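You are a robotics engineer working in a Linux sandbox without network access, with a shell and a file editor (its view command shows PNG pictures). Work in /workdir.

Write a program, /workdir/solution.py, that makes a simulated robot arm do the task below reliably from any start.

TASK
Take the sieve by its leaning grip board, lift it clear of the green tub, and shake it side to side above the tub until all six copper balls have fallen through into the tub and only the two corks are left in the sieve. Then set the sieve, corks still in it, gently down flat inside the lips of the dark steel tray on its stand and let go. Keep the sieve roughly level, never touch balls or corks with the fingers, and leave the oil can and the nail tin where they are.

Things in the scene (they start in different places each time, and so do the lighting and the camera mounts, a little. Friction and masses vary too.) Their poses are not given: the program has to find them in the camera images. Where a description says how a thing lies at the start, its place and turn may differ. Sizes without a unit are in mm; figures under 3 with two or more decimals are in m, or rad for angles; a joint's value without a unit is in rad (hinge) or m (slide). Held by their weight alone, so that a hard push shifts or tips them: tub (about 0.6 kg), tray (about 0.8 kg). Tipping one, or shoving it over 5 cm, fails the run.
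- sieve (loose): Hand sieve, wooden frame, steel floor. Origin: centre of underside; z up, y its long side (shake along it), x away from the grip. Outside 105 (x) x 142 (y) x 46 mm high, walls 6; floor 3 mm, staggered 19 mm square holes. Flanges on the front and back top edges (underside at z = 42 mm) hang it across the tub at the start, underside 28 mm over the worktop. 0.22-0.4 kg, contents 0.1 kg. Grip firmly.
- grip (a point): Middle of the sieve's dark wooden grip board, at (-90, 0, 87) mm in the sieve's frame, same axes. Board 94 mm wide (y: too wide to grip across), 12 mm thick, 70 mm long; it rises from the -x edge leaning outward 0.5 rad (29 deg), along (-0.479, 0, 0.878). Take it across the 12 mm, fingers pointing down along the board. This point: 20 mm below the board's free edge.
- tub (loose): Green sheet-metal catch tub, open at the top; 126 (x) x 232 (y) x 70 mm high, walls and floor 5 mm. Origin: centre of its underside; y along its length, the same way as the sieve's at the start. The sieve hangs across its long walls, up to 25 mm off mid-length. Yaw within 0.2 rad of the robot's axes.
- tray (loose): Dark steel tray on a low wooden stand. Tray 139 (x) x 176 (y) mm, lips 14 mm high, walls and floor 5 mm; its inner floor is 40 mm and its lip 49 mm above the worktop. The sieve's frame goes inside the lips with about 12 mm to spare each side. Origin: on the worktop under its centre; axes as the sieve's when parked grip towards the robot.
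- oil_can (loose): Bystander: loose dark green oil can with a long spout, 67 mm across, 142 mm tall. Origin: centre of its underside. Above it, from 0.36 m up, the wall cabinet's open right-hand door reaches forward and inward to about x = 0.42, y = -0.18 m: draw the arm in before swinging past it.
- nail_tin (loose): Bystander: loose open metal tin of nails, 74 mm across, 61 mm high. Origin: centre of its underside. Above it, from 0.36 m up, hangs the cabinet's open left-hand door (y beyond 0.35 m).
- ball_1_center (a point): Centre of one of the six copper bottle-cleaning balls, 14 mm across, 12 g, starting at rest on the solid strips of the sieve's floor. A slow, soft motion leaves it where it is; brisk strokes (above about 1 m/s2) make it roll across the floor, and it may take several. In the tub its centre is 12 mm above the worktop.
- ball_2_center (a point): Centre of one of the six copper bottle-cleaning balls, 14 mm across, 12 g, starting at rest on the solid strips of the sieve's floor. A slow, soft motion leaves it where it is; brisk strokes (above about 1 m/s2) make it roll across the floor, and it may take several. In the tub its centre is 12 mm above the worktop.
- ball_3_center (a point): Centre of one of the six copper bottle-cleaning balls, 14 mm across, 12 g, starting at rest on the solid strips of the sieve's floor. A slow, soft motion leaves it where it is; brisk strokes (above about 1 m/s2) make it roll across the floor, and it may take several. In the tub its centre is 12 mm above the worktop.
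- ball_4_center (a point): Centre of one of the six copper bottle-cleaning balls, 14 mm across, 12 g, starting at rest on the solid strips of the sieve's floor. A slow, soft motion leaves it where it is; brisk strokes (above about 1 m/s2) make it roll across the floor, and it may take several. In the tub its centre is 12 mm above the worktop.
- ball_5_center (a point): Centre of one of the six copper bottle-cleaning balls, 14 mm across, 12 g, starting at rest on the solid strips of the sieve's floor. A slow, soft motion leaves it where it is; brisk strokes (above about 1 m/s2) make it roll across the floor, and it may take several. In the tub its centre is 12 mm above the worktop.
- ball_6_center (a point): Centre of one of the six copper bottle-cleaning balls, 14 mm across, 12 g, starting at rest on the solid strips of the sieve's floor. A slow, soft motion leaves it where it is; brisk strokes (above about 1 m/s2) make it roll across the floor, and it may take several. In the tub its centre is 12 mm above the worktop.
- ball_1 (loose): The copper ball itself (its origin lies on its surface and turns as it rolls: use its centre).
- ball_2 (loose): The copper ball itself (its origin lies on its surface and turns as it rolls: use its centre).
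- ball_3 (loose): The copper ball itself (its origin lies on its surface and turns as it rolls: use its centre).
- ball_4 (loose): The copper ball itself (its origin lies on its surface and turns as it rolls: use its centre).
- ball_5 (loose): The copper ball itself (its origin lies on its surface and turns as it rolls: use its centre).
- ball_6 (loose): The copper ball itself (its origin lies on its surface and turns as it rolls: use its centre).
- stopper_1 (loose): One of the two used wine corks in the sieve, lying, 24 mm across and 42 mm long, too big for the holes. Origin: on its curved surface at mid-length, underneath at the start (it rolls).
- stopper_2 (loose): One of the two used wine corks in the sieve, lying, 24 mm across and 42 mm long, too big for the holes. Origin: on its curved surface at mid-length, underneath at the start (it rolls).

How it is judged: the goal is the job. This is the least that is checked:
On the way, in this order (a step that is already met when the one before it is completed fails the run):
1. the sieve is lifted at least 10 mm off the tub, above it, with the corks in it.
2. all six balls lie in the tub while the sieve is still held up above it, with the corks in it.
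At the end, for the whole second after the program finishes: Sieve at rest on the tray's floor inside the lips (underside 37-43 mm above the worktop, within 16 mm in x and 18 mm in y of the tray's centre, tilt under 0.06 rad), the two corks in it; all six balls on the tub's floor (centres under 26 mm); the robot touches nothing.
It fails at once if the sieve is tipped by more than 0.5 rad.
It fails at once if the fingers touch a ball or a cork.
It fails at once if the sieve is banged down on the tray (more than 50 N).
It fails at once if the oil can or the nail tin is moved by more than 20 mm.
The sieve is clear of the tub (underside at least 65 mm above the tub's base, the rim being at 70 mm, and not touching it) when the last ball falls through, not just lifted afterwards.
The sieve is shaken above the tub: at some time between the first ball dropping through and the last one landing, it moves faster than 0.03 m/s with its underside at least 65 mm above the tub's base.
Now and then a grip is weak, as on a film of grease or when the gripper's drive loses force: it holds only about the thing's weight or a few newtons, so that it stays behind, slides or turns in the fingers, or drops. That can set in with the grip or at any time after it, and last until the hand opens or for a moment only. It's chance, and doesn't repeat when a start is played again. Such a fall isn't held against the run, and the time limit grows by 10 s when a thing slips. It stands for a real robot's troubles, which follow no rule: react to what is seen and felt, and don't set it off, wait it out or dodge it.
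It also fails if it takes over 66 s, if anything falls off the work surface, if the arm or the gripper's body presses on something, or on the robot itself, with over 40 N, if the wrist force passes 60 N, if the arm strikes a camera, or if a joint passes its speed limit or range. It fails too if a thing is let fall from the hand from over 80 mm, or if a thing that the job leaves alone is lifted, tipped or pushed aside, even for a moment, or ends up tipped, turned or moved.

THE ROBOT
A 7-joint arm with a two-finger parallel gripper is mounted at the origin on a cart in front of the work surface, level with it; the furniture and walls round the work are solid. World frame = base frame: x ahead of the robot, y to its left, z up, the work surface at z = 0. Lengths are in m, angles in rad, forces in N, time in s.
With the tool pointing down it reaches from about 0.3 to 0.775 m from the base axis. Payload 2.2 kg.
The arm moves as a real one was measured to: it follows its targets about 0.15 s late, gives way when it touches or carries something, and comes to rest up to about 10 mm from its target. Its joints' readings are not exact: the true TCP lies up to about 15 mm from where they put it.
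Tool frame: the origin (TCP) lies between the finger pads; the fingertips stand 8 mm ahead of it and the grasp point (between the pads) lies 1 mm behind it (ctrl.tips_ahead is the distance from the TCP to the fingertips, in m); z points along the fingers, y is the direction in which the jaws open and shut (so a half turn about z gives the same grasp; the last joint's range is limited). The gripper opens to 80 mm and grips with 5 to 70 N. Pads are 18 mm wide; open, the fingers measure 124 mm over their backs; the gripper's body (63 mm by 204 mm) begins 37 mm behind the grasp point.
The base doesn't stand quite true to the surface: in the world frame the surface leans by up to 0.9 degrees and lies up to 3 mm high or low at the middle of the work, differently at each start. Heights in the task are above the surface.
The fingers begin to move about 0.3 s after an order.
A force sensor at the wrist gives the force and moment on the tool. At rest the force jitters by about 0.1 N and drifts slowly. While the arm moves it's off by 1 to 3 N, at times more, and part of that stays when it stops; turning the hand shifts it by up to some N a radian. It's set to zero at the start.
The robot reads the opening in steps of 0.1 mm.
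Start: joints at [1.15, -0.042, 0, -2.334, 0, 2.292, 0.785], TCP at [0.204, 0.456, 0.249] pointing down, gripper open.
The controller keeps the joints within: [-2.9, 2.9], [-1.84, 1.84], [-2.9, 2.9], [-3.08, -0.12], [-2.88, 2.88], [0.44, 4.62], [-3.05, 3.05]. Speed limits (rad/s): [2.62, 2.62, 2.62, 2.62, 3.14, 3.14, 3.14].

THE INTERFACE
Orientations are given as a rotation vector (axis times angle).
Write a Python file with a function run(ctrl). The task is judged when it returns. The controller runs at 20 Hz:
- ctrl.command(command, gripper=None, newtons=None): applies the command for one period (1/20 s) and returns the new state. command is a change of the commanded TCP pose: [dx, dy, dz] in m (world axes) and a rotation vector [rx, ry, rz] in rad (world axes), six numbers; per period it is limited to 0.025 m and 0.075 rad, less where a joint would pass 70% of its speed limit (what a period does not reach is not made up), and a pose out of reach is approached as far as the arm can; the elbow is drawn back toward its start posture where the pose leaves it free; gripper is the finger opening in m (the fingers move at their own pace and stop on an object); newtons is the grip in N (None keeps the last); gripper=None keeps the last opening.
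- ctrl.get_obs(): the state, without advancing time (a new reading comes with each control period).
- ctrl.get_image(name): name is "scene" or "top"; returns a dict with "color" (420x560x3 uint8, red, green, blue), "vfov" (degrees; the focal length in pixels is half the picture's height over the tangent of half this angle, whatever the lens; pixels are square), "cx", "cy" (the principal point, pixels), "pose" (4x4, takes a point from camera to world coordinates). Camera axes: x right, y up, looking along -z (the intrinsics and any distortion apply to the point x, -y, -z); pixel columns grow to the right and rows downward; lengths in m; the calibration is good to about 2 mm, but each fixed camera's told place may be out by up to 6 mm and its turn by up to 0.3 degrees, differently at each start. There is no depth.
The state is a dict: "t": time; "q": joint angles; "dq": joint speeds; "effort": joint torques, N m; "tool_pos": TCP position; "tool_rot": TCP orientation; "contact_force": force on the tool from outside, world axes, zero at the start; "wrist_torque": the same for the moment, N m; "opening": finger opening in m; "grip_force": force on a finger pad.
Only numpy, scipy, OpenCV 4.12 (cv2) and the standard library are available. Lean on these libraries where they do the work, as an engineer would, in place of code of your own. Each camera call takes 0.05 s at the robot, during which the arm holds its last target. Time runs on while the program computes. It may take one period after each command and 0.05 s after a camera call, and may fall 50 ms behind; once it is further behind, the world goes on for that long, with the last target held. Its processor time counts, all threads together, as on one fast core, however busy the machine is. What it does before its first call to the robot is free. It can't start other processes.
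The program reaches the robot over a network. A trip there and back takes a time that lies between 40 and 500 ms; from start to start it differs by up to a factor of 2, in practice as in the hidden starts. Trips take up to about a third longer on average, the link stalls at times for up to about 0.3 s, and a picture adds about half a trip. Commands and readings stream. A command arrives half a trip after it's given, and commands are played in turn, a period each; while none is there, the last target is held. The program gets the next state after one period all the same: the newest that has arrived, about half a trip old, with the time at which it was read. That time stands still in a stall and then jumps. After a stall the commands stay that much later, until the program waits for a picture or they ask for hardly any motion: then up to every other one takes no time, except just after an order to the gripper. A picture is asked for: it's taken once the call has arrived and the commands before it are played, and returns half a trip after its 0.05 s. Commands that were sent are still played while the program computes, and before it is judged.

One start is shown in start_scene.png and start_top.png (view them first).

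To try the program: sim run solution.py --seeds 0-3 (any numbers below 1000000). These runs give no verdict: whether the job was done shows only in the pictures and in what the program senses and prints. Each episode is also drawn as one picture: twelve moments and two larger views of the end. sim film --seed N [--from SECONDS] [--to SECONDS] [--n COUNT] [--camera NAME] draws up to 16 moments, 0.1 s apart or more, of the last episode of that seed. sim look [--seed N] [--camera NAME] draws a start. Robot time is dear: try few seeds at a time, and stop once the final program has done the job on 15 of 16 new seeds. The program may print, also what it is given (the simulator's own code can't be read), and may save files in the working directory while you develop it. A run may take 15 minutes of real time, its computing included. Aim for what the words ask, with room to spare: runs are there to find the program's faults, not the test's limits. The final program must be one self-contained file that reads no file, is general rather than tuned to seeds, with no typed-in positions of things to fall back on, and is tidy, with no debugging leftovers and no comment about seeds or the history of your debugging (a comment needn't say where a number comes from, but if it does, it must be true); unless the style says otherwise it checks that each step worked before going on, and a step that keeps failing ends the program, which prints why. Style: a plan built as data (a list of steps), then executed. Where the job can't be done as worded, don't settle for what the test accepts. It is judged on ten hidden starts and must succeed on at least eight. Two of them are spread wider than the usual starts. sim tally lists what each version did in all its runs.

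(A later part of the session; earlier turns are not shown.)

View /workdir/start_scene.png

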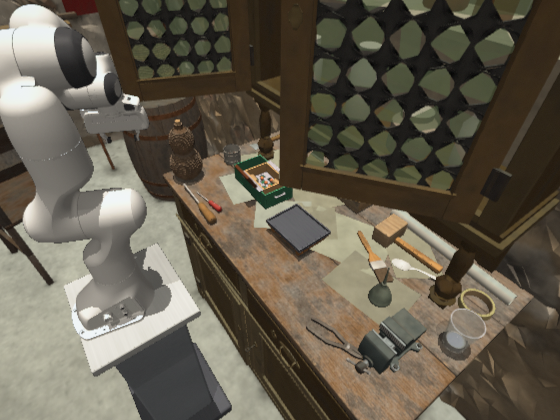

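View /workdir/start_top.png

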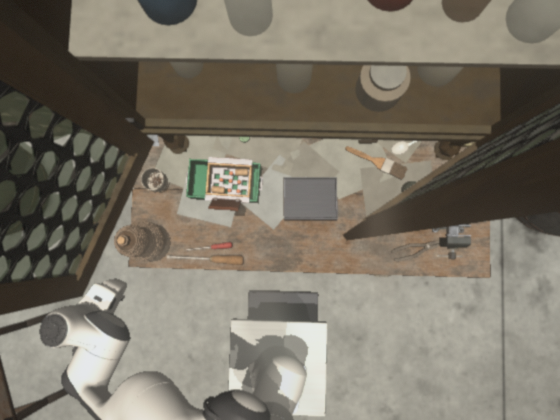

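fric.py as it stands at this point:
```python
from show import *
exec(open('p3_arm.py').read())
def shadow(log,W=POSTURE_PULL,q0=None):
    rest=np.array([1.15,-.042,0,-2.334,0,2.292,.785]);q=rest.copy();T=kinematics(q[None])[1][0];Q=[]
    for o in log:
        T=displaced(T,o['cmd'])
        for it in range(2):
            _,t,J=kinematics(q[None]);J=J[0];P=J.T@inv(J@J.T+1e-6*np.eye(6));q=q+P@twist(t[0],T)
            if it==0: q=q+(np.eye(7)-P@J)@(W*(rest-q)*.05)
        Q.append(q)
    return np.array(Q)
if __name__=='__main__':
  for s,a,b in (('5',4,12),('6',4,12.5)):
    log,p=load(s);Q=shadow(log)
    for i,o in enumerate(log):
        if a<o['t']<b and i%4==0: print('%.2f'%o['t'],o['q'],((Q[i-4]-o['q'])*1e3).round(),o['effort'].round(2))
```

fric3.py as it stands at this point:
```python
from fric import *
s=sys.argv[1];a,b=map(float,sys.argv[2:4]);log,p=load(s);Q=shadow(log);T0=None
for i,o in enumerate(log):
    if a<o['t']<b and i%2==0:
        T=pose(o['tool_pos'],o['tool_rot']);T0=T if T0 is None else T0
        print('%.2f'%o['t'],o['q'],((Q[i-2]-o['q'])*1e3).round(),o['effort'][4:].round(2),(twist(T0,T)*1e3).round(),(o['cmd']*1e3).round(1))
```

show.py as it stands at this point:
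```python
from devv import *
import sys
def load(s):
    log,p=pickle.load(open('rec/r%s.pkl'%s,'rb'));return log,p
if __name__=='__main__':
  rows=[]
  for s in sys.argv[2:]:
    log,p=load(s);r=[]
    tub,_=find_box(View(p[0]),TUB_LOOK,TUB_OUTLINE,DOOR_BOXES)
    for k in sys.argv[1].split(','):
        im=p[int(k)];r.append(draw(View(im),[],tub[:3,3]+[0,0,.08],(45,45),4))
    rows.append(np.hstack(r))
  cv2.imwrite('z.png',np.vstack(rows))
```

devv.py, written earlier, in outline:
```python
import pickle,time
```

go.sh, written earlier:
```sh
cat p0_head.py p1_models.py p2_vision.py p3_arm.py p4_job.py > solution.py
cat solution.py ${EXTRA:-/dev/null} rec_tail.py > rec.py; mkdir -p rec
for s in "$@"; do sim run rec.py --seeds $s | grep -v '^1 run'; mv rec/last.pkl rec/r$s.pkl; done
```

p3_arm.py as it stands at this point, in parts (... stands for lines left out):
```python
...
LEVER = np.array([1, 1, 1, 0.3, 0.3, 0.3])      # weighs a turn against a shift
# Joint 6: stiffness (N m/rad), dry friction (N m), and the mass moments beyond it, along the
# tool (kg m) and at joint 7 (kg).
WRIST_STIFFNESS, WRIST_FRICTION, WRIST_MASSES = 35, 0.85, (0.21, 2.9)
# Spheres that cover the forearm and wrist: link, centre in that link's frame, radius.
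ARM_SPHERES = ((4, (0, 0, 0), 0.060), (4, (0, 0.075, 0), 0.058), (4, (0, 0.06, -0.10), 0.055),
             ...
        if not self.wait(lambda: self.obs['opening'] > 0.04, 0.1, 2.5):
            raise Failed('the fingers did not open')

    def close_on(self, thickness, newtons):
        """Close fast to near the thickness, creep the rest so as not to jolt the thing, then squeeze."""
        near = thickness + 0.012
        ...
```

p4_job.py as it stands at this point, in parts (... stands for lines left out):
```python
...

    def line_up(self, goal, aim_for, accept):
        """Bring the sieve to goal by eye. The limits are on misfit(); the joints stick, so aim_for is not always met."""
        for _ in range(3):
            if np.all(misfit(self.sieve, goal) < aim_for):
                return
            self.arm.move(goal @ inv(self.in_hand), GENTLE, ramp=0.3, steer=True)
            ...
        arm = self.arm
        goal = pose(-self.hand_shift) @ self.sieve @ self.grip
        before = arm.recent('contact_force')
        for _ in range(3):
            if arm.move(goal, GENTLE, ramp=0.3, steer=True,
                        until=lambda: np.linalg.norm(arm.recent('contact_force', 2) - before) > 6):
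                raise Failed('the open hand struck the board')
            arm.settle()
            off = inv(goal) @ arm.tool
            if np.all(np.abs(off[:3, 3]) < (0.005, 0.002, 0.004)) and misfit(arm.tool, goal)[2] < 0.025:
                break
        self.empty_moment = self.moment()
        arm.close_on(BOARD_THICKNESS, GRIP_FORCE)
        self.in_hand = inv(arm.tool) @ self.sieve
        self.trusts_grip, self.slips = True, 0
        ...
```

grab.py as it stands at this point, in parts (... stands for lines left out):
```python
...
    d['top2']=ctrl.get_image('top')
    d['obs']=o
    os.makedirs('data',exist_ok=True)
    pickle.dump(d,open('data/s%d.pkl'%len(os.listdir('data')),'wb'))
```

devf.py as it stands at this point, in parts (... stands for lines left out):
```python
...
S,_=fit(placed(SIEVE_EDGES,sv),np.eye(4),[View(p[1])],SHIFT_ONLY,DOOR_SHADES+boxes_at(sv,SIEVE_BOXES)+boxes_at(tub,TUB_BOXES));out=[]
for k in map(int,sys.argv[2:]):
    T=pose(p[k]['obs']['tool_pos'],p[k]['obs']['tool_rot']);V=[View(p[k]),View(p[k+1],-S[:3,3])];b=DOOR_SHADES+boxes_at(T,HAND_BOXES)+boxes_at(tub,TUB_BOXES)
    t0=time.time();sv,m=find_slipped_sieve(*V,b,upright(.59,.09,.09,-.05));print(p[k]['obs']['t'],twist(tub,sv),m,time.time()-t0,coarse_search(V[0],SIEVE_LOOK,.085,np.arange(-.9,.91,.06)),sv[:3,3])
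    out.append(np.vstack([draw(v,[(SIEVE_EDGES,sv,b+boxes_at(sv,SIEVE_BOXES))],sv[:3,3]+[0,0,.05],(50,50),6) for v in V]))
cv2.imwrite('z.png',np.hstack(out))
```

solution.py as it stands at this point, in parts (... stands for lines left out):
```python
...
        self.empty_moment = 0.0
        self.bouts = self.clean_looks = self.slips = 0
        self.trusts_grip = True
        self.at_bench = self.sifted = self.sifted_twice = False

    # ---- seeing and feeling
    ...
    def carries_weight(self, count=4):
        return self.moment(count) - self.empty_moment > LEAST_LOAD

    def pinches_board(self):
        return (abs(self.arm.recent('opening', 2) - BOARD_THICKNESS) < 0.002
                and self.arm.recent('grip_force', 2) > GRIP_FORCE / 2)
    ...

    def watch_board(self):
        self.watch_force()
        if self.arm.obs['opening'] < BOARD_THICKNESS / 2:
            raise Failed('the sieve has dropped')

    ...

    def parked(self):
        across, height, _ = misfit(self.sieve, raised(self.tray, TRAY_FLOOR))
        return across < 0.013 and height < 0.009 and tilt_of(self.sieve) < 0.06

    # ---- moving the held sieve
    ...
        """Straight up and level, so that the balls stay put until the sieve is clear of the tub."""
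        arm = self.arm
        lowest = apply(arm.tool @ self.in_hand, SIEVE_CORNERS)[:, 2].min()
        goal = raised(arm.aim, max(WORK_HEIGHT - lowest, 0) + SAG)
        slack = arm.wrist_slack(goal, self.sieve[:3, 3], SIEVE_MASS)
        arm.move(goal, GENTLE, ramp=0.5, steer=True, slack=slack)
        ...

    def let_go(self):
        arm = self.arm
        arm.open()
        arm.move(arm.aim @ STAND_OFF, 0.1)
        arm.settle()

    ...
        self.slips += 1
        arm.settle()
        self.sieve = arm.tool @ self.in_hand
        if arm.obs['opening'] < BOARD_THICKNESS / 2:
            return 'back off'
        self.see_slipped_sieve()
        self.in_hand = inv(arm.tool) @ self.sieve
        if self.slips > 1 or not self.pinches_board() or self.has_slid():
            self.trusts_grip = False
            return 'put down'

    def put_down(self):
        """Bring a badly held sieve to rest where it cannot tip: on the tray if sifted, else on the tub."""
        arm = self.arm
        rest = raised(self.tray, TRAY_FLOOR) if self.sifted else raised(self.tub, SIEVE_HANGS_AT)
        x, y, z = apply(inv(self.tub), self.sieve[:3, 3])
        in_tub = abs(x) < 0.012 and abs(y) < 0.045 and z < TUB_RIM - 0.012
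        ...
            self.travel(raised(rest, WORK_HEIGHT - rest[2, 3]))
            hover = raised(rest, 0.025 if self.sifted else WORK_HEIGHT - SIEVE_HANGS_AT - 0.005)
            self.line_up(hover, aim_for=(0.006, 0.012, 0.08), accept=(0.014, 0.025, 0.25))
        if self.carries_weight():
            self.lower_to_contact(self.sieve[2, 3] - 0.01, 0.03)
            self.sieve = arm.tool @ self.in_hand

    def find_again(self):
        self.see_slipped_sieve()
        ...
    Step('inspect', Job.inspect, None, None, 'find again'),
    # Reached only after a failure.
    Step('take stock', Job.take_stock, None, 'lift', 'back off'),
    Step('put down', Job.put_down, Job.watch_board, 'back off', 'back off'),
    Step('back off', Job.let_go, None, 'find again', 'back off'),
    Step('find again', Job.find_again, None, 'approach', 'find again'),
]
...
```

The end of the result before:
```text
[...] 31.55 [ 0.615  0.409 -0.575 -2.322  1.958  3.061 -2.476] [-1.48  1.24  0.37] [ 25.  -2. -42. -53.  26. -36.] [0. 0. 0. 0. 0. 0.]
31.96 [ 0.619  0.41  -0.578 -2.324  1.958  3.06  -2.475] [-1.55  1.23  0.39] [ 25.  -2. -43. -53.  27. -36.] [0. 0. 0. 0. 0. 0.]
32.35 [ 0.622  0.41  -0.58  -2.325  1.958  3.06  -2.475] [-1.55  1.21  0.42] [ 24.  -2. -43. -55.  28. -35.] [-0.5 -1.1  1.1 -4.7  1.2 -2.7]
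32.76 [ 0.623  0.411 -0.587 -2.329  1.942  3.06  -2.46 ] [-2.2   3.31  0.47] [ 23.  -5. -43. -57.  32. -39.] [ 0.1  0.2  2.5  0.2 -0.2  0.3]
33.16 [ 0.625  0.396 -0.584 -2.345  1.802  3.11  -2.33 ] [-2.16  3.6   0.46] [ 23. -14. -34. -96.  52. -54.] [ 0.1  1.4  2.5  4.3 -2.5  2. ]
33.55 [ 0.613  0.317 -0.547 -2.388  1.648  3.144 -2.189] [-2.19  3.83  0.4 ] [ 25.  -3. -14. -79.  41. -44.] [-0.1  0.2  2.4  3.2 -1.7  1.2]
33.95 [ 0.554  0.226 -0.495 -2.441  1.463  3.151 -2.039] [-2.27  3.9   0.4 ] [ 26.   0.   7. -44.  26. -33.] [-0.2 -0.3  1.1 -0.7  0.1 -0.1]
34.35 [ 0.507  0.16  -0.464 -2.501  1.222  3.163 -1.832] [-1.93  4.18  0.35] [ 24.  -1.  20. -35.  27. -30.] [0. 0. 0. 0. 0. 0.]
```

```bash
cd /workdir; cat > fric4.py <<'E'
from fric import *
for s in ('14','7','13','5','12','3','10','8','2'):
    log,p=load(s);g=np.array([o['grip_force'] for o in log]);z=np.array([o['cmd'][2] for o in log])
    for i in [k for k in range(1,len(log)-30) if g[k]>60 and z[k]>1e-5 and abs(z[k-3:k]).max()==0 and g[k-20]<5]:
        q=np.array([o['q'] for o in log[i:i+30]]);J=kinematics(q)[2];c=np.cumsum([(np.linalg.pinv(j)@o['cmd'])[5] for j,o in zip(J,log[i:i+30])])
        print(s,q[0].round(1));print('  cmd',(c[:24:2]*1e3).round());print('  q6 ',((q[3:27:2,5]-q[0,5])*1e3).round());print('  tau',np.array([o['effort'][5] for o in log[i+1:i+27:2]]).round(2))
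E
python3 fric4.py
```

```text
14 [-0.2  0.3  0.1 -2.4 -1.8  3.   1.1]
  cmd [ 5. 15. 25. 36. 48. 56. 59. 60. 58. 54. 51. 47.]
  q6  [-1. -1. -1. -1.  1. 13. 22. 26. 27. 27. 27. 27.]
  tau [1.21 1.31 1.89 2.44 3.01 3.24 2.95 3.03 3.15 3.14 2.97 2.82 2.71]
7 [-0.4  0.3  0.2 -2.4 -1.9  3.   1. ]
  cmd [ 5. 16. 29. 42. 57. 68. 73. 75. 76. 77. 76. 76.]
  q6  [-0. -0. -0. -0.  6. 20. 22. 22. 34. 34. 34. 35.]
  tau [1.03 1.3  1.83 2.45 3.   3.04 2.92 2.93 2.93 3.03 2.99 3.16 3.2 ]
7 [-0.4  0.3  0.3 -2.4 -1.8  3.1  1. ]
  cmd [ 5. 16. 29. 42. 57. 68. 72. 75. 74. 72. 70. 67.]
  q6  [-0. -0. -0. -0.  5. 19. 26. 31. 37. 38. 38. 38.]
  tau [1.2  1.35 2.06 2.59 3.23 3.2  3.12 3.48 3.44 3.3  3.36 3.41 3.43]
13 [ 0.6  0.4 -0.6 -2.3  2.   3.1 -2.5]
  cmd [  6.  19.  35.  52.  72.  89.  99. 108. 113. 116. 117. 118.]
  q6  [-0.  0.  0. -0.  1. 13. 30. 43. 55. 68. 76. 82.]
  tau [1.21 1.21 1.67 2.32 2.89 3.45 3.5  3.48 3.57 3.61 3.69 3.76 3.82]
5 [-0.2  0.1  0.2 -2.6 -2.1  3.   1.3]
  cmd [ 3. 11. 21. 32. 45. 56. 64. 71. 77. 80. 82. 83.]
  q6  [-0. -0.  0. -0.  0.  5. 14. 25. 36. 43. 47. 52.]
  tau [1.35 1.35 1.46 1.87 2.33 2.83 2.96 2.93 2.72 2.78 2.89 2.94 3.  ]
12 [ 1.4 -0.9 -1.9 -2.6 -2.   2.7  0.5]
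  cmd [ 1.  3.  7. 12. 17. 23. 28. 34. 38. 43. 46. 49.]
  q6  [-0. -0. -0.  0. -0.  0.  0.  0.  0.  0.  0.  0.]
  tau [2.1  2.11 2.26 2.5  2.79 3.08 3.4  3.51 3.58 3.71 3.89 4.1  4.31]
10 [ 0.3  0.1 -0.  -2.6 -1.5  2.8  1.2]
  cmd [ -5. -15. -25. -35. -46. -51. -52. -54. -55. -57. -59. -63.]
  q6  [ 0.  0.  0.  0. -0. -0.  0. -0.  0.  0.  0. -0.]
  tau [2.47 2.1  1.69 1.42 1.16 0.93 0.97 1.13 1.22 1.3  1.22 1.11 1.01]
8 [ 0.3  0.3 -0.  -2.4 -1.6  3.   1. ]
  cmd [ -4. -11. -18. -26. -33. -37. -37. -37. -38. -39. -40. -42.]
  q6  [ 0.  0.  0.  0. -0.  0. -0.  0.  0.  0.  0.  0.]
  tau [2.27 2.12 1.77 1.48 1.38 1.28 1.29 1.53 1.64 1.67 1.67 1.63 1.61]
```

```bash
cd /workdir; python3 - <<'E'
s=open('p3_arm.py').read()
s=s.replace("= 35, 0.85,","= 45, 0.85,")
a=s.index("    def close_on")
s=s[:a]+'''    def close_on(self, place, thickness, newtons):
        """Close fast to near the thickness, creep the rest so as not to jolt the thing, then squeeze.

        Meanwhile the tool is steered to stay at place, from which the elbow's settling would turn it.
        """
        near = thickness + 0.012
        fast = [near] * round((self.obs['opening'] - near) / FINGER_SPEED / PERIOD)
        for opening in [*fast, *np.arange(near, thickness - 0.003, -0.0005)]:
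            self.send(STEERING * PERIOD * twist(self.tool, place), opening, 10)
        self.send(gripper=0.0, newtons=newtons)
        self.wait(lambda: self.recent('grip_force', 2) > 0.8 * newtons, 0.3, 1.2)
        self.start_from_here()


'''
s=s.replace("LEVER =","FINGER_SPEED = 0.1                              # of the opening, m/s\nLEVER =")
open('p3_arm.py','w').write(s)
s=open('p4_job.py').read()
a=s.index("        for _ in range(3):\n            if arm.move(goal, GENTLE");b=s.index("        self.empty_moment = self.moment()")
s=s[:a]+'''        if arm.move(goal, GENTLE, ramp=0.3, steer=True,
                    until=lambda: np.linalg.norm(arm.recent('contact_force', 2) - before) > 6):
            raise Failed('the open hand struck the board')
        arm.settle()
        if np.any(misfit(arm.tool, goal) > (0.012, 0.012, 0.08)):
            raise Failed('the hand is not round the board')
'''+s[b:]
s=s.replace("arm.close_on(BOARD","arm.close_on(goal, BOARD")
open('p4_job.py','w').write(s)
E
EXTRA=trace.py bash go.sh 14 7 15 | grep -v -e drawn -e printed; python3 fric3.py 14 6.2 11.7 | awk 'NR%2==0' | sed -E 's/\] \[[^]]*\]/]/'; python3 show.py 2,4,6,8 14 7 15
```

View /workdir/z.png

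```text
seed 14: ran (32.59 s, 0.44 s of it while the program computed)
  peaks (forces smoothed over 0.04 s; joint_speed as a share of its limit): {'wrist_N': 4.84, 'joint_speed': 0.29}
       lean 0.06 hand [-6.078  8.232 -4.5  ] q [ 0.191  0.027 -0.224 -2.605 -1.433  2.994  0.799]
       off [ 0.335 -1.227  1.363] F [-0.234  0.454  0.337]
       lift t=11.6 [ 0.     0.005  0.094  0.019  0.004 -0.009] load 0.48 balls 3 tcp on board [-0.389  1.31  -5.243]
       sift t=19.2 2 2 [-0.001 -0.002  0.093 -0.002 -0.004 -0.002]
       set down t=28.2 [ 0.004 -0.001  0.04  -0.    -0.014 -0.015] load -0.27 balls 0 tcp on board [ 1.591  2.597 -5.838]
    The sieve is on the tray; 6 of 6 balls show in the tub.
       inspect t=31.2 [ 0.004 -0.001  0.039  0.    -0.006 -0.008] load 0.04 balls 0 tcp on board [ 0.804 13.49  43.213]
seed 7: ran (32.86 s, 0.42 s of it while the program computed)
  peaks (forces smoothed over 0.04 s; joint_speed as a share of its limit): {'wrist_N': 4.9, 'joint_speed': 0.37}
       lean 0.10 hand [-3.35   1.434 -3.   ] q [ 0.026  0.054 -0.19  -2.576 -1.502  3.059  0.67 ]
       off [ 0.453 -1.197  1.146] F [-0.779  0.289 -0.6  ]
       lift t=12.8 [-0.007 -0.011  0.094  0.015  0.017 -0.007] load 0.50 balls 5 tcp on board [-0.661  2.188 -6.089]
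       sift t=20.5 2 2 [-0.001  0.     0.093  0.002 -0.     0.   ]
       set down t=29.0 [ 0.003  0.002  0.045  0.021 -0.007 -0.015] load -0.43 balls 0 tcp on board [ 1.822  4.074 -5.872]
    The sieve is on the tray; 6 of 6 balls show in the tub.
       inspect t=31.5 [ 0.004  0.002  0.044  0.022 -0.011 -0.015] load 0.01 balls 0 tcp on board [ 3.747 20.173 43.144]
seed 15: ran (32.96 s, 0.45 s of it while the program computed)
  peaks (forces smoothed over 0.04 s; joint_speed as a share of its limit): {'wrist_N': 5.2, 'joint_speed': 0.59}
       lean -0.05 hand [-5.066  2.102  0.   ] q [ 0.323  0.153  0.015 -2.448 -1.244  2.947  0.892]
       off [0.126 1.778 0.044] F [ 0.442 -0.197  0.657]
       lift t=12.1 [-0.003  0.012  0.088  0.005 -0.     0.007] load 0.50 balls 4 tcp on board [ 2.588  0.669 -4.516]
       sift t=19.5 2 2 [ 0.    -0.     0.091 -0.003  0.007  0.009]
       set down t=28.7 [-0.     0.     0.035  0.003 -0.021  0.003] load -0.02 balls 0 tcp on board [ 3.25   0.331 -3.946]
    The sieve is on the tray; 6 of 6 balls show in the tub.
       inspect t=31.6 [-0.     0.002  0.035  0.013 -0.009 -0.   ] load 0.04 balls 0 tcp on board [-0.677  1.571 49.94 ]
6.33 [-0.004  0.257 -0.076 -2.401 -1.771  3.051  1.088] [-0.03  2.44  0.26] [ 0.  1.  0.  3. -0.  0.] [0. 0. 0. 0. 0. 0.]
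6.54 [-0.029  0.257 -0.052 -2.401 -1.772  3.051  1.088] [-0.02  2.25  0.16] [ 0.  1.  0.  9. -0. -1.] [-0.1 -0.3 -0.  -1.2  0.   0.2]
6.73 [-0.049  0.257 -0.033 -2.401 -1.774  3.051  1.088] [-0.03  1.94  0.02] [ 0.  1.  0. 12. -0. -1.] [-0.1 -0.3 -0.  -1.7  0.   0.3]
6.94 [-0.068  0.257 -0.016 -2.401 -1.776  3.051  1.088] [-0.02  1.57 -0.15] [ 0.  1.  1. 16. -0. -2.] [-0.1 -0.2 -0.1 -2.1  0.1  0.3]
7.14 [-0.084  0.258 -0.002 -2.401 -1.778  3.051  1.088] [-0.01  1.15 -0.32] [-0.  1.  0. 19. -0. -2.] [-0.  -0.2 -0.1 -2.4  0.   0.3]
7.34 [-0.096  0.259  0.011 -2.401 -1.779  3.048  1.086] [ 0.04  1.03 -0.38] [-0.  0.  0. 18.  0. -1.] [-0.  -0.2 -0.  -2.6 -0.   0.3]
7.54 [-0.106  0.259  0.022 -2.401 -1.779  3.038  1.08 ] [ 0.08  1.01 -0.36] [ 0. -0. -0. 10. -0.  1.] [-0.1 -0.2  0.  -1.7  0.   0.1]
7.74 [-0.113  0.259  0.032 -2.401 -1.779  3.029  1.075] [ 0.16  0.99 -0.35] [ 1. -1. -0.  2. -1.  3.] [-0.1 -0.1  0.  -1.1  0.1 -0. ]
7.93 [-0.12   0.259  0.039 -2.402 -1.779  3.024  1.072] [ 0.22  0.99 -0.37] [ 1. -1. -1. -3. -1.  4.] [-0.2 -0.   0.  -0.2  0.1 -0.3]
8.13 [-0.126  0.259  0.046 -2.403 -1.779  3.02   1.069] [ 0.29  0.98 -0.37] [ 1. -1. -1. -5.  0.  5.] [-0.1 -0.   0.1  0.1  0.  -0.4]
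8.33 [-0.132  0.259  0.053 -2.405 -1.779  3.019  1.068] [ 0.4   0.95 -0.36] [-0. -1. -1. -4.  2.  5.] [-0.  -0.   0.1  0.1 -0.1 -0.4]
8.54 [-0.138  0.259  0.059 -2.406 -1.779  3.018  1.068] [ 0.55  0.99 -0.36] [-1. -1. -2. -4.  3.  5.] [0. 0. 0. 0. 0. 0.]
8.73 [-0.143  0.259  0.064 -2.406 -1.779  3.016  1.067] [ 0.58  1.03 -0.33] [-1. -1. -2. -5.  3.  5.] [0. 0. 0. 0. 0. 0.]
8.93 [-0.148  0.259  0.069 -2.406 -1.779  3.015  1.066] [ 0.57  1.   -0.33] [-1. -1. -2. -5.  2.  5.] [-0.2  0.8  0.6  3.3  0.5  1.7]
9.14 [-0.152  0.259  0.073 -2.406 -1.779  3.015  1.065] [ 1.01  1.65 -0.39] [-1. -1. -2. -4.  2.  6.] [-0.2  0.8  1.6  3.3  0.5  1.7]
9.33 [-0.156  0.259  0.079 -2.406 -1.775  3.015  1.057] [ 2.02  2.55 -0.48] [-0. -0. -1. -5.  3. 11.] [-0.2  0.7  2.6  3.4  0.5  1.2]
9.54 [-0.157  0.252  0.083 -2.411 -1.72   3.021  1.002] [ 2.    2.84 -0.38] [ 1.  4.  2.  0.  8. 17.] [-0.2 -0.4  2.5 -0.3 -0.4 -1.1]
9.74 [-0.159  0.226  0.083 -2.429 -1.642  3.027  0.925] [ 1.94  2.98 -0.36] [ 2.  4. 12.  3.  9. 17.] [-0.3 -0.6  2.5 -0.9 -0.8 -1.3]
9.94 [-0.163  0.19   0.083 -2.453 -1.572  3.027  0.855] [ 2.02  2.94 -0.35] [ 1.  2. 23.  1.  7. 12.] [-0.3 -0.4  2.5 -0.7 -0.5 -0.9]
10.13 [-0.165  0.158  0.083 -2.477 -1.502  3.027  0.788] [ 2.08  2.89 -0.36] [-0.  1. 32. -0.  5.  9.] [-0.1 -0.2  2.5 -0.5 -0.3 -0.5]
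10.34 [-0.165  0.124  0.083 -2.5   -1.418  3.027  0.707] [ 2.1   2.9  -0.37] [-1. -1. 43. -1.  5.  6.] [ 0.  -0.1  2.4 -0.5 -0.3 -0.1]
10.54 [-0.165  0.093  0.083 -2.521 -1.331  3.027  0.623] [ 2.09  2.9  -0.34] [-1. -2. 53. -0.  4.  4.] [ 0.   0.   1.5 -0.5 -0.2  0.1]
10.72 [-0.165  0.069  0.083 -2.538 -1.263  3.027  0.555] [ 1.98  2.9  -0.32] [-2. -3. 60.  0.  3.  5.] [ 0.1  0.2  0.5 -0.6 -0.1  0.1]
10.94 [-0.162  0.051  0.083 -2.55  -1.221  3.027  0.514] [ 1.98  2.69 -0.33] [-2. -3. 66.  0.  2.  7.] [0. 0. 0. 0. 0. 0.]
11.12 [-0.159  0.048  0.082 -2.553 -1.213  3.027  0.507] [ 2.09  2.61 -0.35] [-3. -2. 66.  1.  3.  9.] [0. 0. 0. 0. 0. 0.]
11.67 [-0.151  0.048  0.074 -2.553 -1.212  3.027  0.506] [ 2.09  2.66 -0.35] [-3. -2. 66.  1.  3.  9.] [ 0.3  1.4 -0.2 -1.4 -0.3  4.1]
```

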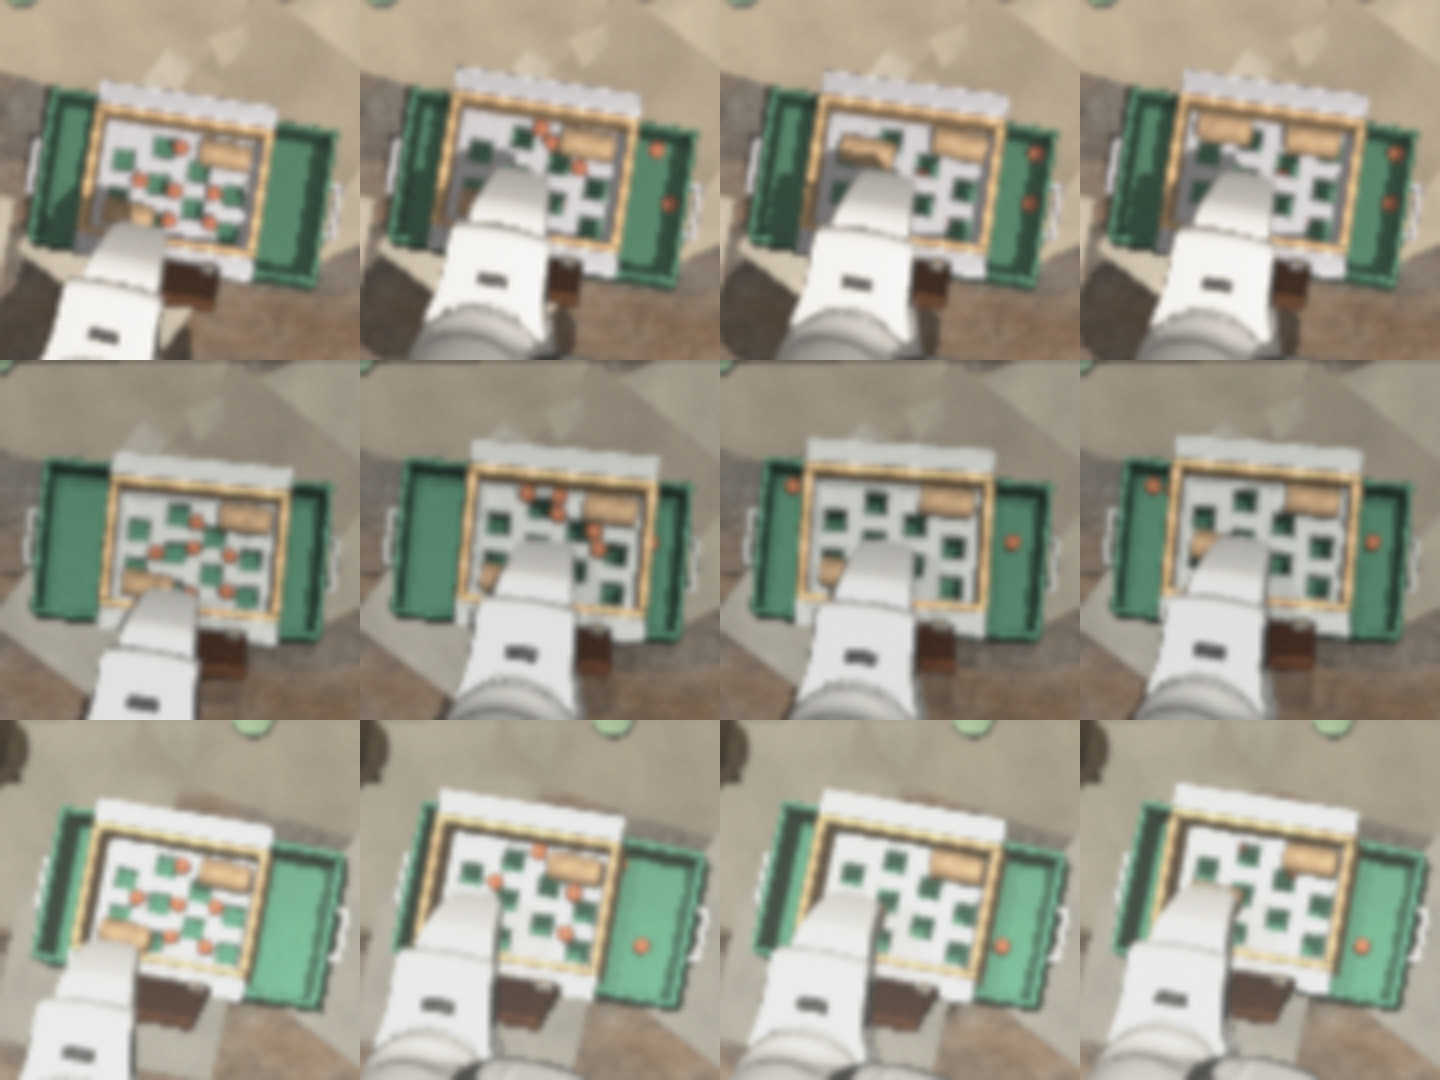

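```bash
cd /workdir; python3 - <<'E'
s=open('p4_job.py').read()
s=s.replace("return across < 0.013 and height < 0.009","return across < 0.012 and height < 0.010")
s=s.replace('''        if self.carries_weight():
            self.lower_to_contact(self.sieve[2, 3] - 0.01, 0.03)
            self.sieve = arm.tool @ self.in_hand
''','''
    def back_off(self):
        """Lower the sieve until something bears it, if it still hangs in the fingers, and let go."""
        arm = self.arm
        arm.settle()
        if self.holding and self.has_board() and self.carries_weight():
            self.lower_to_contact(self.sieve[2, 3], 0.03)
            self.sieve = arm.tool @ self.in_hand
        self.let_go()
''')
s=s.replace('''on the tray if sifted, else on the tub."""
        arm = self.arm
''','''the tray if sifted, else the tub."""
''').replace("Bring a badly held sieve to rest where it cannot tip: ","Bring a badly held sieve over a place where it cannot tip: ")
s=s.replace("    def put_down(self)","    def bring_to_safety(self)").replace("Step('put down', Job.put_down,","Step('bring to safety', Job.bring_to_safety,").replace("return 'put down'","return 'bring to safety'")
s=s.replace("Step('back off', Job.let_go,","Step('back off', Job.back_off,")
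s=s.replace('''    def pinches_board(self):''','''    def has_board(self):
        return self.arm.obs['opening'] > BOARD_THICKNESS / 2

    def pinches_board(self):''').replace("if self.arm.obs['opening'] < BOARD_THICKNESS / 2:","if not self.has_board():").replace("if arm.obs['opening'] < BOARD_THICKNESS / 2:","if not self.has_board():")
s=s.replace("        arm.open()\n","        self.holding = False\n        arm.open()\n").replace("        goal = raised(arm.aim, max(WORK","        self.holding = True\n        goal = raised(arm.aim, max(WORK").replace("self.at_bench = self.sifted =","self.at_bench = self.holding = self.sifted =")
open('p4_job.py','w').write(s)
s=open('p3_arm.py').read()
s=s.replace("0.8 * newtons, 0.3, 1.2)","0.8 * newtons, 0.3, 0.9)")
open('p3_arm.py','w').write(s)
E
sed -i 's/upright(.59,.09,.09,-.05)/upright(.585,.05,.09,-.05)/' devf.py;  OMP_NUM_THREADS=1 python3 devf.py tip -2 -4 -6
for s in $(seq 16 43); do sim run grab.py --seeds $s >/dev/null; done
cat p0_head.py p1_models.py p2_vision.py p3_arm.py p4_job.py > solution.py
cat > devs.py <<'E'
import solution as S,pickle,numpy as np,cv2
from devv import draw
np.set_printoptions(precision=2,suppress=True,linewidth=200)
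class C:
    def __init__(s,d): s.d=d
    def get_obs(s): return s.d['obs']
    def get_image(s,n): return s.d[n]
    def command(s,*a): return s.d['obs']
f0=S.fit;M=[]
def fit(*a,**k):
    r=f0(*a,**k);M.append(r[1]);return r
S.fit=fit;out=[]
for i in range(44):
    j=S.Job(C(pickle.load(open('data/s%d.pkl'%i,'rb'))));M.clear()
    try:j.survey()
    except S.Failed as e: print(e)
    print(i,np.array(M),j.tub[:2,3],'%.2f'%S.yaw_of(j.tub),j.tray[:2,3],'%.2f'%S.yaw_of(j.tray),(S.inv(j.tub)@j.sieve)[:2,3]*1e3,j.side_shift*1e3,S.balls_in_sieve(j.top,j.sieve,[]))
    if i>=16: out.append(draw(j.top,[(S.outline(*S.TRAY_OUTLINE),j.tray,[]),(S.SIEVE_EDGES,j.sieve,[])],(j.tub[:3,3]+j.tray[:3,3])/2,(100,42),2))
cv2.imwrite('z2.png',np.vstack([np.hstack(out[i:i+4]) for i in range(0,28,4)]))
E
OMP_NUM_THREADS=1 python3 devs.py
```

View /workdir/z.png

View /workdir/z2.png

```text
37.4583 [-0.02  -0.159  0.037  0.608 -0.105 -0.033] 0.8071748878923767 1.0217115879058838 (np.float64(0.6720000000000004), np.float64(-0.3459999999999999), np.float64(0.059999999999999054)) [0.593 0.033 0.037]
36.3417 [-0.02  -0.159  0.037  0.608 -0.105 -0.033] 0.8108108108108109 1.015181303024292 (np.float64(0.6720000000000004), np.float64(-0.3459999999999999), np.float64(0.059999999999999054)) [0.593 0.033 0.037]
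35.2417 [-0.02  -0.159  0.037  0.608 -0.105 -0.033] 0.8125 0.9637930393218994 (np.float64(0.6720000000000004), np.float64(-0.3459999999999999), np.float64(0.059999999999999054)) [0.593 0.033 0.037]
0 [1. 1. 1. 1.] [0.58 0.18] -0.19 [ 0.52 -0.09] 0.09 [ 2.77 15.  ] [ 4.32 -0.73 -6.21] 6
1 [0.91 1.   1.   0.81] [0.59 0.01] 0.18 [0.55 0.25] -0.03 [-1.98 11.78] [-9.32  5.17  3.6 ] 6
2 [0.99 0.82 1.   1.  ] [0.61 0.19] -0.15 [ 0.51 -0.14] -0.18 [0.4  2.41] [ 8.23 -5.   -1.65] 6
3 [0.99 0.89 1.   0.9 ] [ 0.61 -0.09] 0.04 [0.59 0.16] -0.13 [-1.77 -5.21] [ 2.73 -2.85  0.46] 6
4 [0.99 0.82 1.   0.98] [0.56 0.27] -0.17 [ 0.52 -0.1 ] -0.13 [ 0.52 20.48] [-0.24 -5.46  2.75] 6
5 [1.   1.   0.99 0.97] [0.52 0.03] -0.09 [0.56 0.29] -0.19 [1.8  7.57] [-0.    0.65 -0.3 ] 6
6 [1.   1.   1.   0.96] [0.56 0.08] -0.05 [ 0.55 -0.16] -0.07 [ -1.67 -22.22] [-2.21 -6.75 -2.11] 6
7 [0.98 0.93 1.   0.99] [ 0.6  -0.02] -0.10 [0.53 0.28] 0.13 [ -0.34 -10.51] [ 6.74  1.82 -2.36] 6
8 [0.96 1.   0.99 0.92] [0.55 0.23] 0.12 [ 0.49 -0.05] -0.05 [ -0.53 -13.63] [-5.79 -0.84  1.83] 6
9 [1.   0.98 1.   0.87] [ 0.61 -0.11] 0.11 [0.53 0.26] 0.17 [-0.22 -0.18] [10.88 -0.31 -3.11] 6
10 [0.95 1.   1.   0.99] [0.5  0.14] -0.14 [ 0.5  -0.12] 0.13 [ 3.49 15.5 ] [-3.54 -2.83 -4.52] 6
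11 [1.   0.71 1.   1.  ] [0.56 0.16] -0.18 [ 0.45 -0.14] -0.14 [ 1.27 -6.1 ] [-0.31  3.23  4.24] 6
12 [1.   0.98 1.   0.98] [ 0.55 -0.03] -0.13 [0.55 0.3 ] -0.16 [  1.12 -24.52] [-2.5   4.69  2.4 ] 6
13 [1. 1. 1. 1.] [ 0.59 -0.07] -0.10 [0.61 0.19] -0.20 [  2.21 -10.38] [4.37 0.33 1.67] 6
14 [0.99 0.95 1.   0.98] [0.58 0.01] -0.17 [0.59 0.28] -0.09 [2.7  5.85] [ 0.17  1.04 -2.94] 6
15 [1.   0.91 1.   0.93] [0.6  0.18] -0.17 [ 0.51 -0.11] -0.06 [ 1.78 12.89] [-1.82  6.52 -0.99] 6
16 [1.   1.   0.99 0.99] [ 0.54 -0.14] -0.06 [0.56 0.23] 0.14 [  1.41 -14.98] [-5.34 -7.34 -2.3 ] 6
17 [0.99 0.64 1.   0.99] [0.59 0.25] -0.05 [ 0.55 -0.19] 0.04 [ -1.73 -12.83] [-1.31  4.61 -7.63] 6
18 [1.   0.91 1.   0.98] [ 0.56 -0.1 ] -0.17 [0.54 0.27] 0.03 [-1.25 -8.62] [ 0.66 10.77 -4.35] 6
19 [1.   1.   0.99 0.88] [ 0.52 -0.07] -0.17 [0.59 0.17] 0.02 [ 1.94 21.8 ] [10.93  4.88  3.93] 6
20 [1.   1.   1.   0.99] [ 0.51 -0.11] 0.01 [0.48 0.21] 0.19 [0.17 7.3 ] [-0.67 -0.52 -6.07] 6
21 [0.97 1.   1.   0.98] [0.52 0.21] -0.17 [ 0.57 -0.07] -0.16 [  1.96 -16.33] [ 2.32 -0.73 -3.63] 6
22 [0.98 0.98 0.99 0.87] [ 0.61 -0.01] 0.06 [0.59 0.23] 0.13 [0.64 5.11] [ 5.06 -3.25  5.97] 6
23 [1.   0.89 0.99 0.99] [0.57 0.17] -0.15 [ 0.52 -0.09] -0.12 [ 0.65 -4.39] [ 3.74 -3.28 -3.61] 6
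24 [0.97 1.   1.   0.98] [0.51 0.02] 0.00 [0.57 0.3 ] -0.16 [ 1.49 10.21] [-0.36  4.92  4.62] 6
25 [0.93 1.   1.   0.98] [0.53 0.15] -0.05 [ 0.46 -0.14] 0.12 [ 0.03 13.41] [-5.72 -0.02  6.51] 6
26 [0.99 1.   1.   0.98] [0.56 0.09] 0.08 [ 0.47 -0.16] -0.13 [-2.02  0.53] [ 1.49 -0.96  4.32] 6
27 [1.   1.   1.   0.98] [ 0.52 -0.15] -0.07 [0.57 0.3 ] -0.12 [ 1.73 -5.21] [ 6.4  -1.41 -3.61] 6
28 [1.   1.   0.94 0.99] [0.54 0.16] -0.19 [ 0.45 -0.17] 0.18 [ 0.93 -9.58] [ 1.06  2.6  -0.57] 6
29 [0.99 0.65 1.   0.97] [0.56 0.21] -0.07 [ 0.61 -0.13] -0.04 [ 0.5  14.06] [-12.73   1.52   4.89] 6
30 [1.   0.91 1.   0.95] [0.54 0.12] 0.04 [ 0.55 -0.14] -0.15 [ -0.12 -12.78] [-10.62  -2.18   2.28] 6
31 [1.   1.   1.   0.97] [ 0.55 -0.15] -0.02 [0.48 0.18] -0.12 [-1.33  4.58] [11.57  4.61 -5.83] 6
32 [0.99 1.   0.98 0.99] [0.54 0.06] -0.07 [0.55 0.32] 0.07 [-0.92 -8.79] [3.77 8.9  4.6 ] 6
33 [1.   1.   0.99 1.  ] [ 0.55 -0.15] -0.10 [0.54 0.3 ] 0.01 [  0.87 -12.49] [-1.85  4.82  3.43] 6
34 [1.   0.96 1.   1.  ] [0.58 0.14] 0.08 [ 0.49 -0.11] 0.16 [ 2.14 19.92] [ 0.83 -5.61  0.99] 6
35 [0.96 1.   1.   0.95] [ 0.52 -0.17] 0.18 [0.57 0.28] 0.16 [ 2.44 16.27] [-4.32  5.83  5.06] 6
36 [0.97 1.   1.   0.99] [0.51 0.18] -0.04 [ 0.53 -0.16] 0.15 [-0.61 -9.03] [-8.51 -7.47 -2.26] 6
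37 [1. 1. 1. 1.] [ 0.51 -0.16] 0.09 [0.49 0.18] -0.17 [-1.   18.65] [3.18 2.8  1.84] 6
38 [0.99 0.98 1.   0.99] [0.56 0.16] -0.11 [ 0.5  -0.17] 0.05 [ -1.   -22.07] [4.49 6.17 6.92] 6
39 [1.   1.   0.97 0.96] [ 0.51 -0.01] -0.08 [0.53 0.25] -0.10 [ 0.65 13.22] [-4.01  3.22 -4.85] 6
40 [0.99 1.   1.   0.98] [ 0.57 -0.  ] -0.18 [0.57 0.25] -0.07 [ -0.3  -19.43] [-11.7  -15.28  -4.08] 6
41 [0.99 0.87 1.   0.91] [0.56 0.2 ] 0.15 [ 0.53 -0.1 ] 0.04 [ 0.87 11.61] [-10.52  -3.44   4.97] 6
42 [1.   0.98 0.99 0.85] [0.58 0.22] 0.08 [ 0.58 -0.05] 0.11 [-1.01 -8.04] [ 0.86 -0.37 -0.4 ] 6
43 [0.99 1.   1.   0.89] [0.53 0.18] 0.14 [ 0.49 -0.2 ] -0.10 [-0.84 22.66] [-4.13 -4.05 -6.58] 6
```

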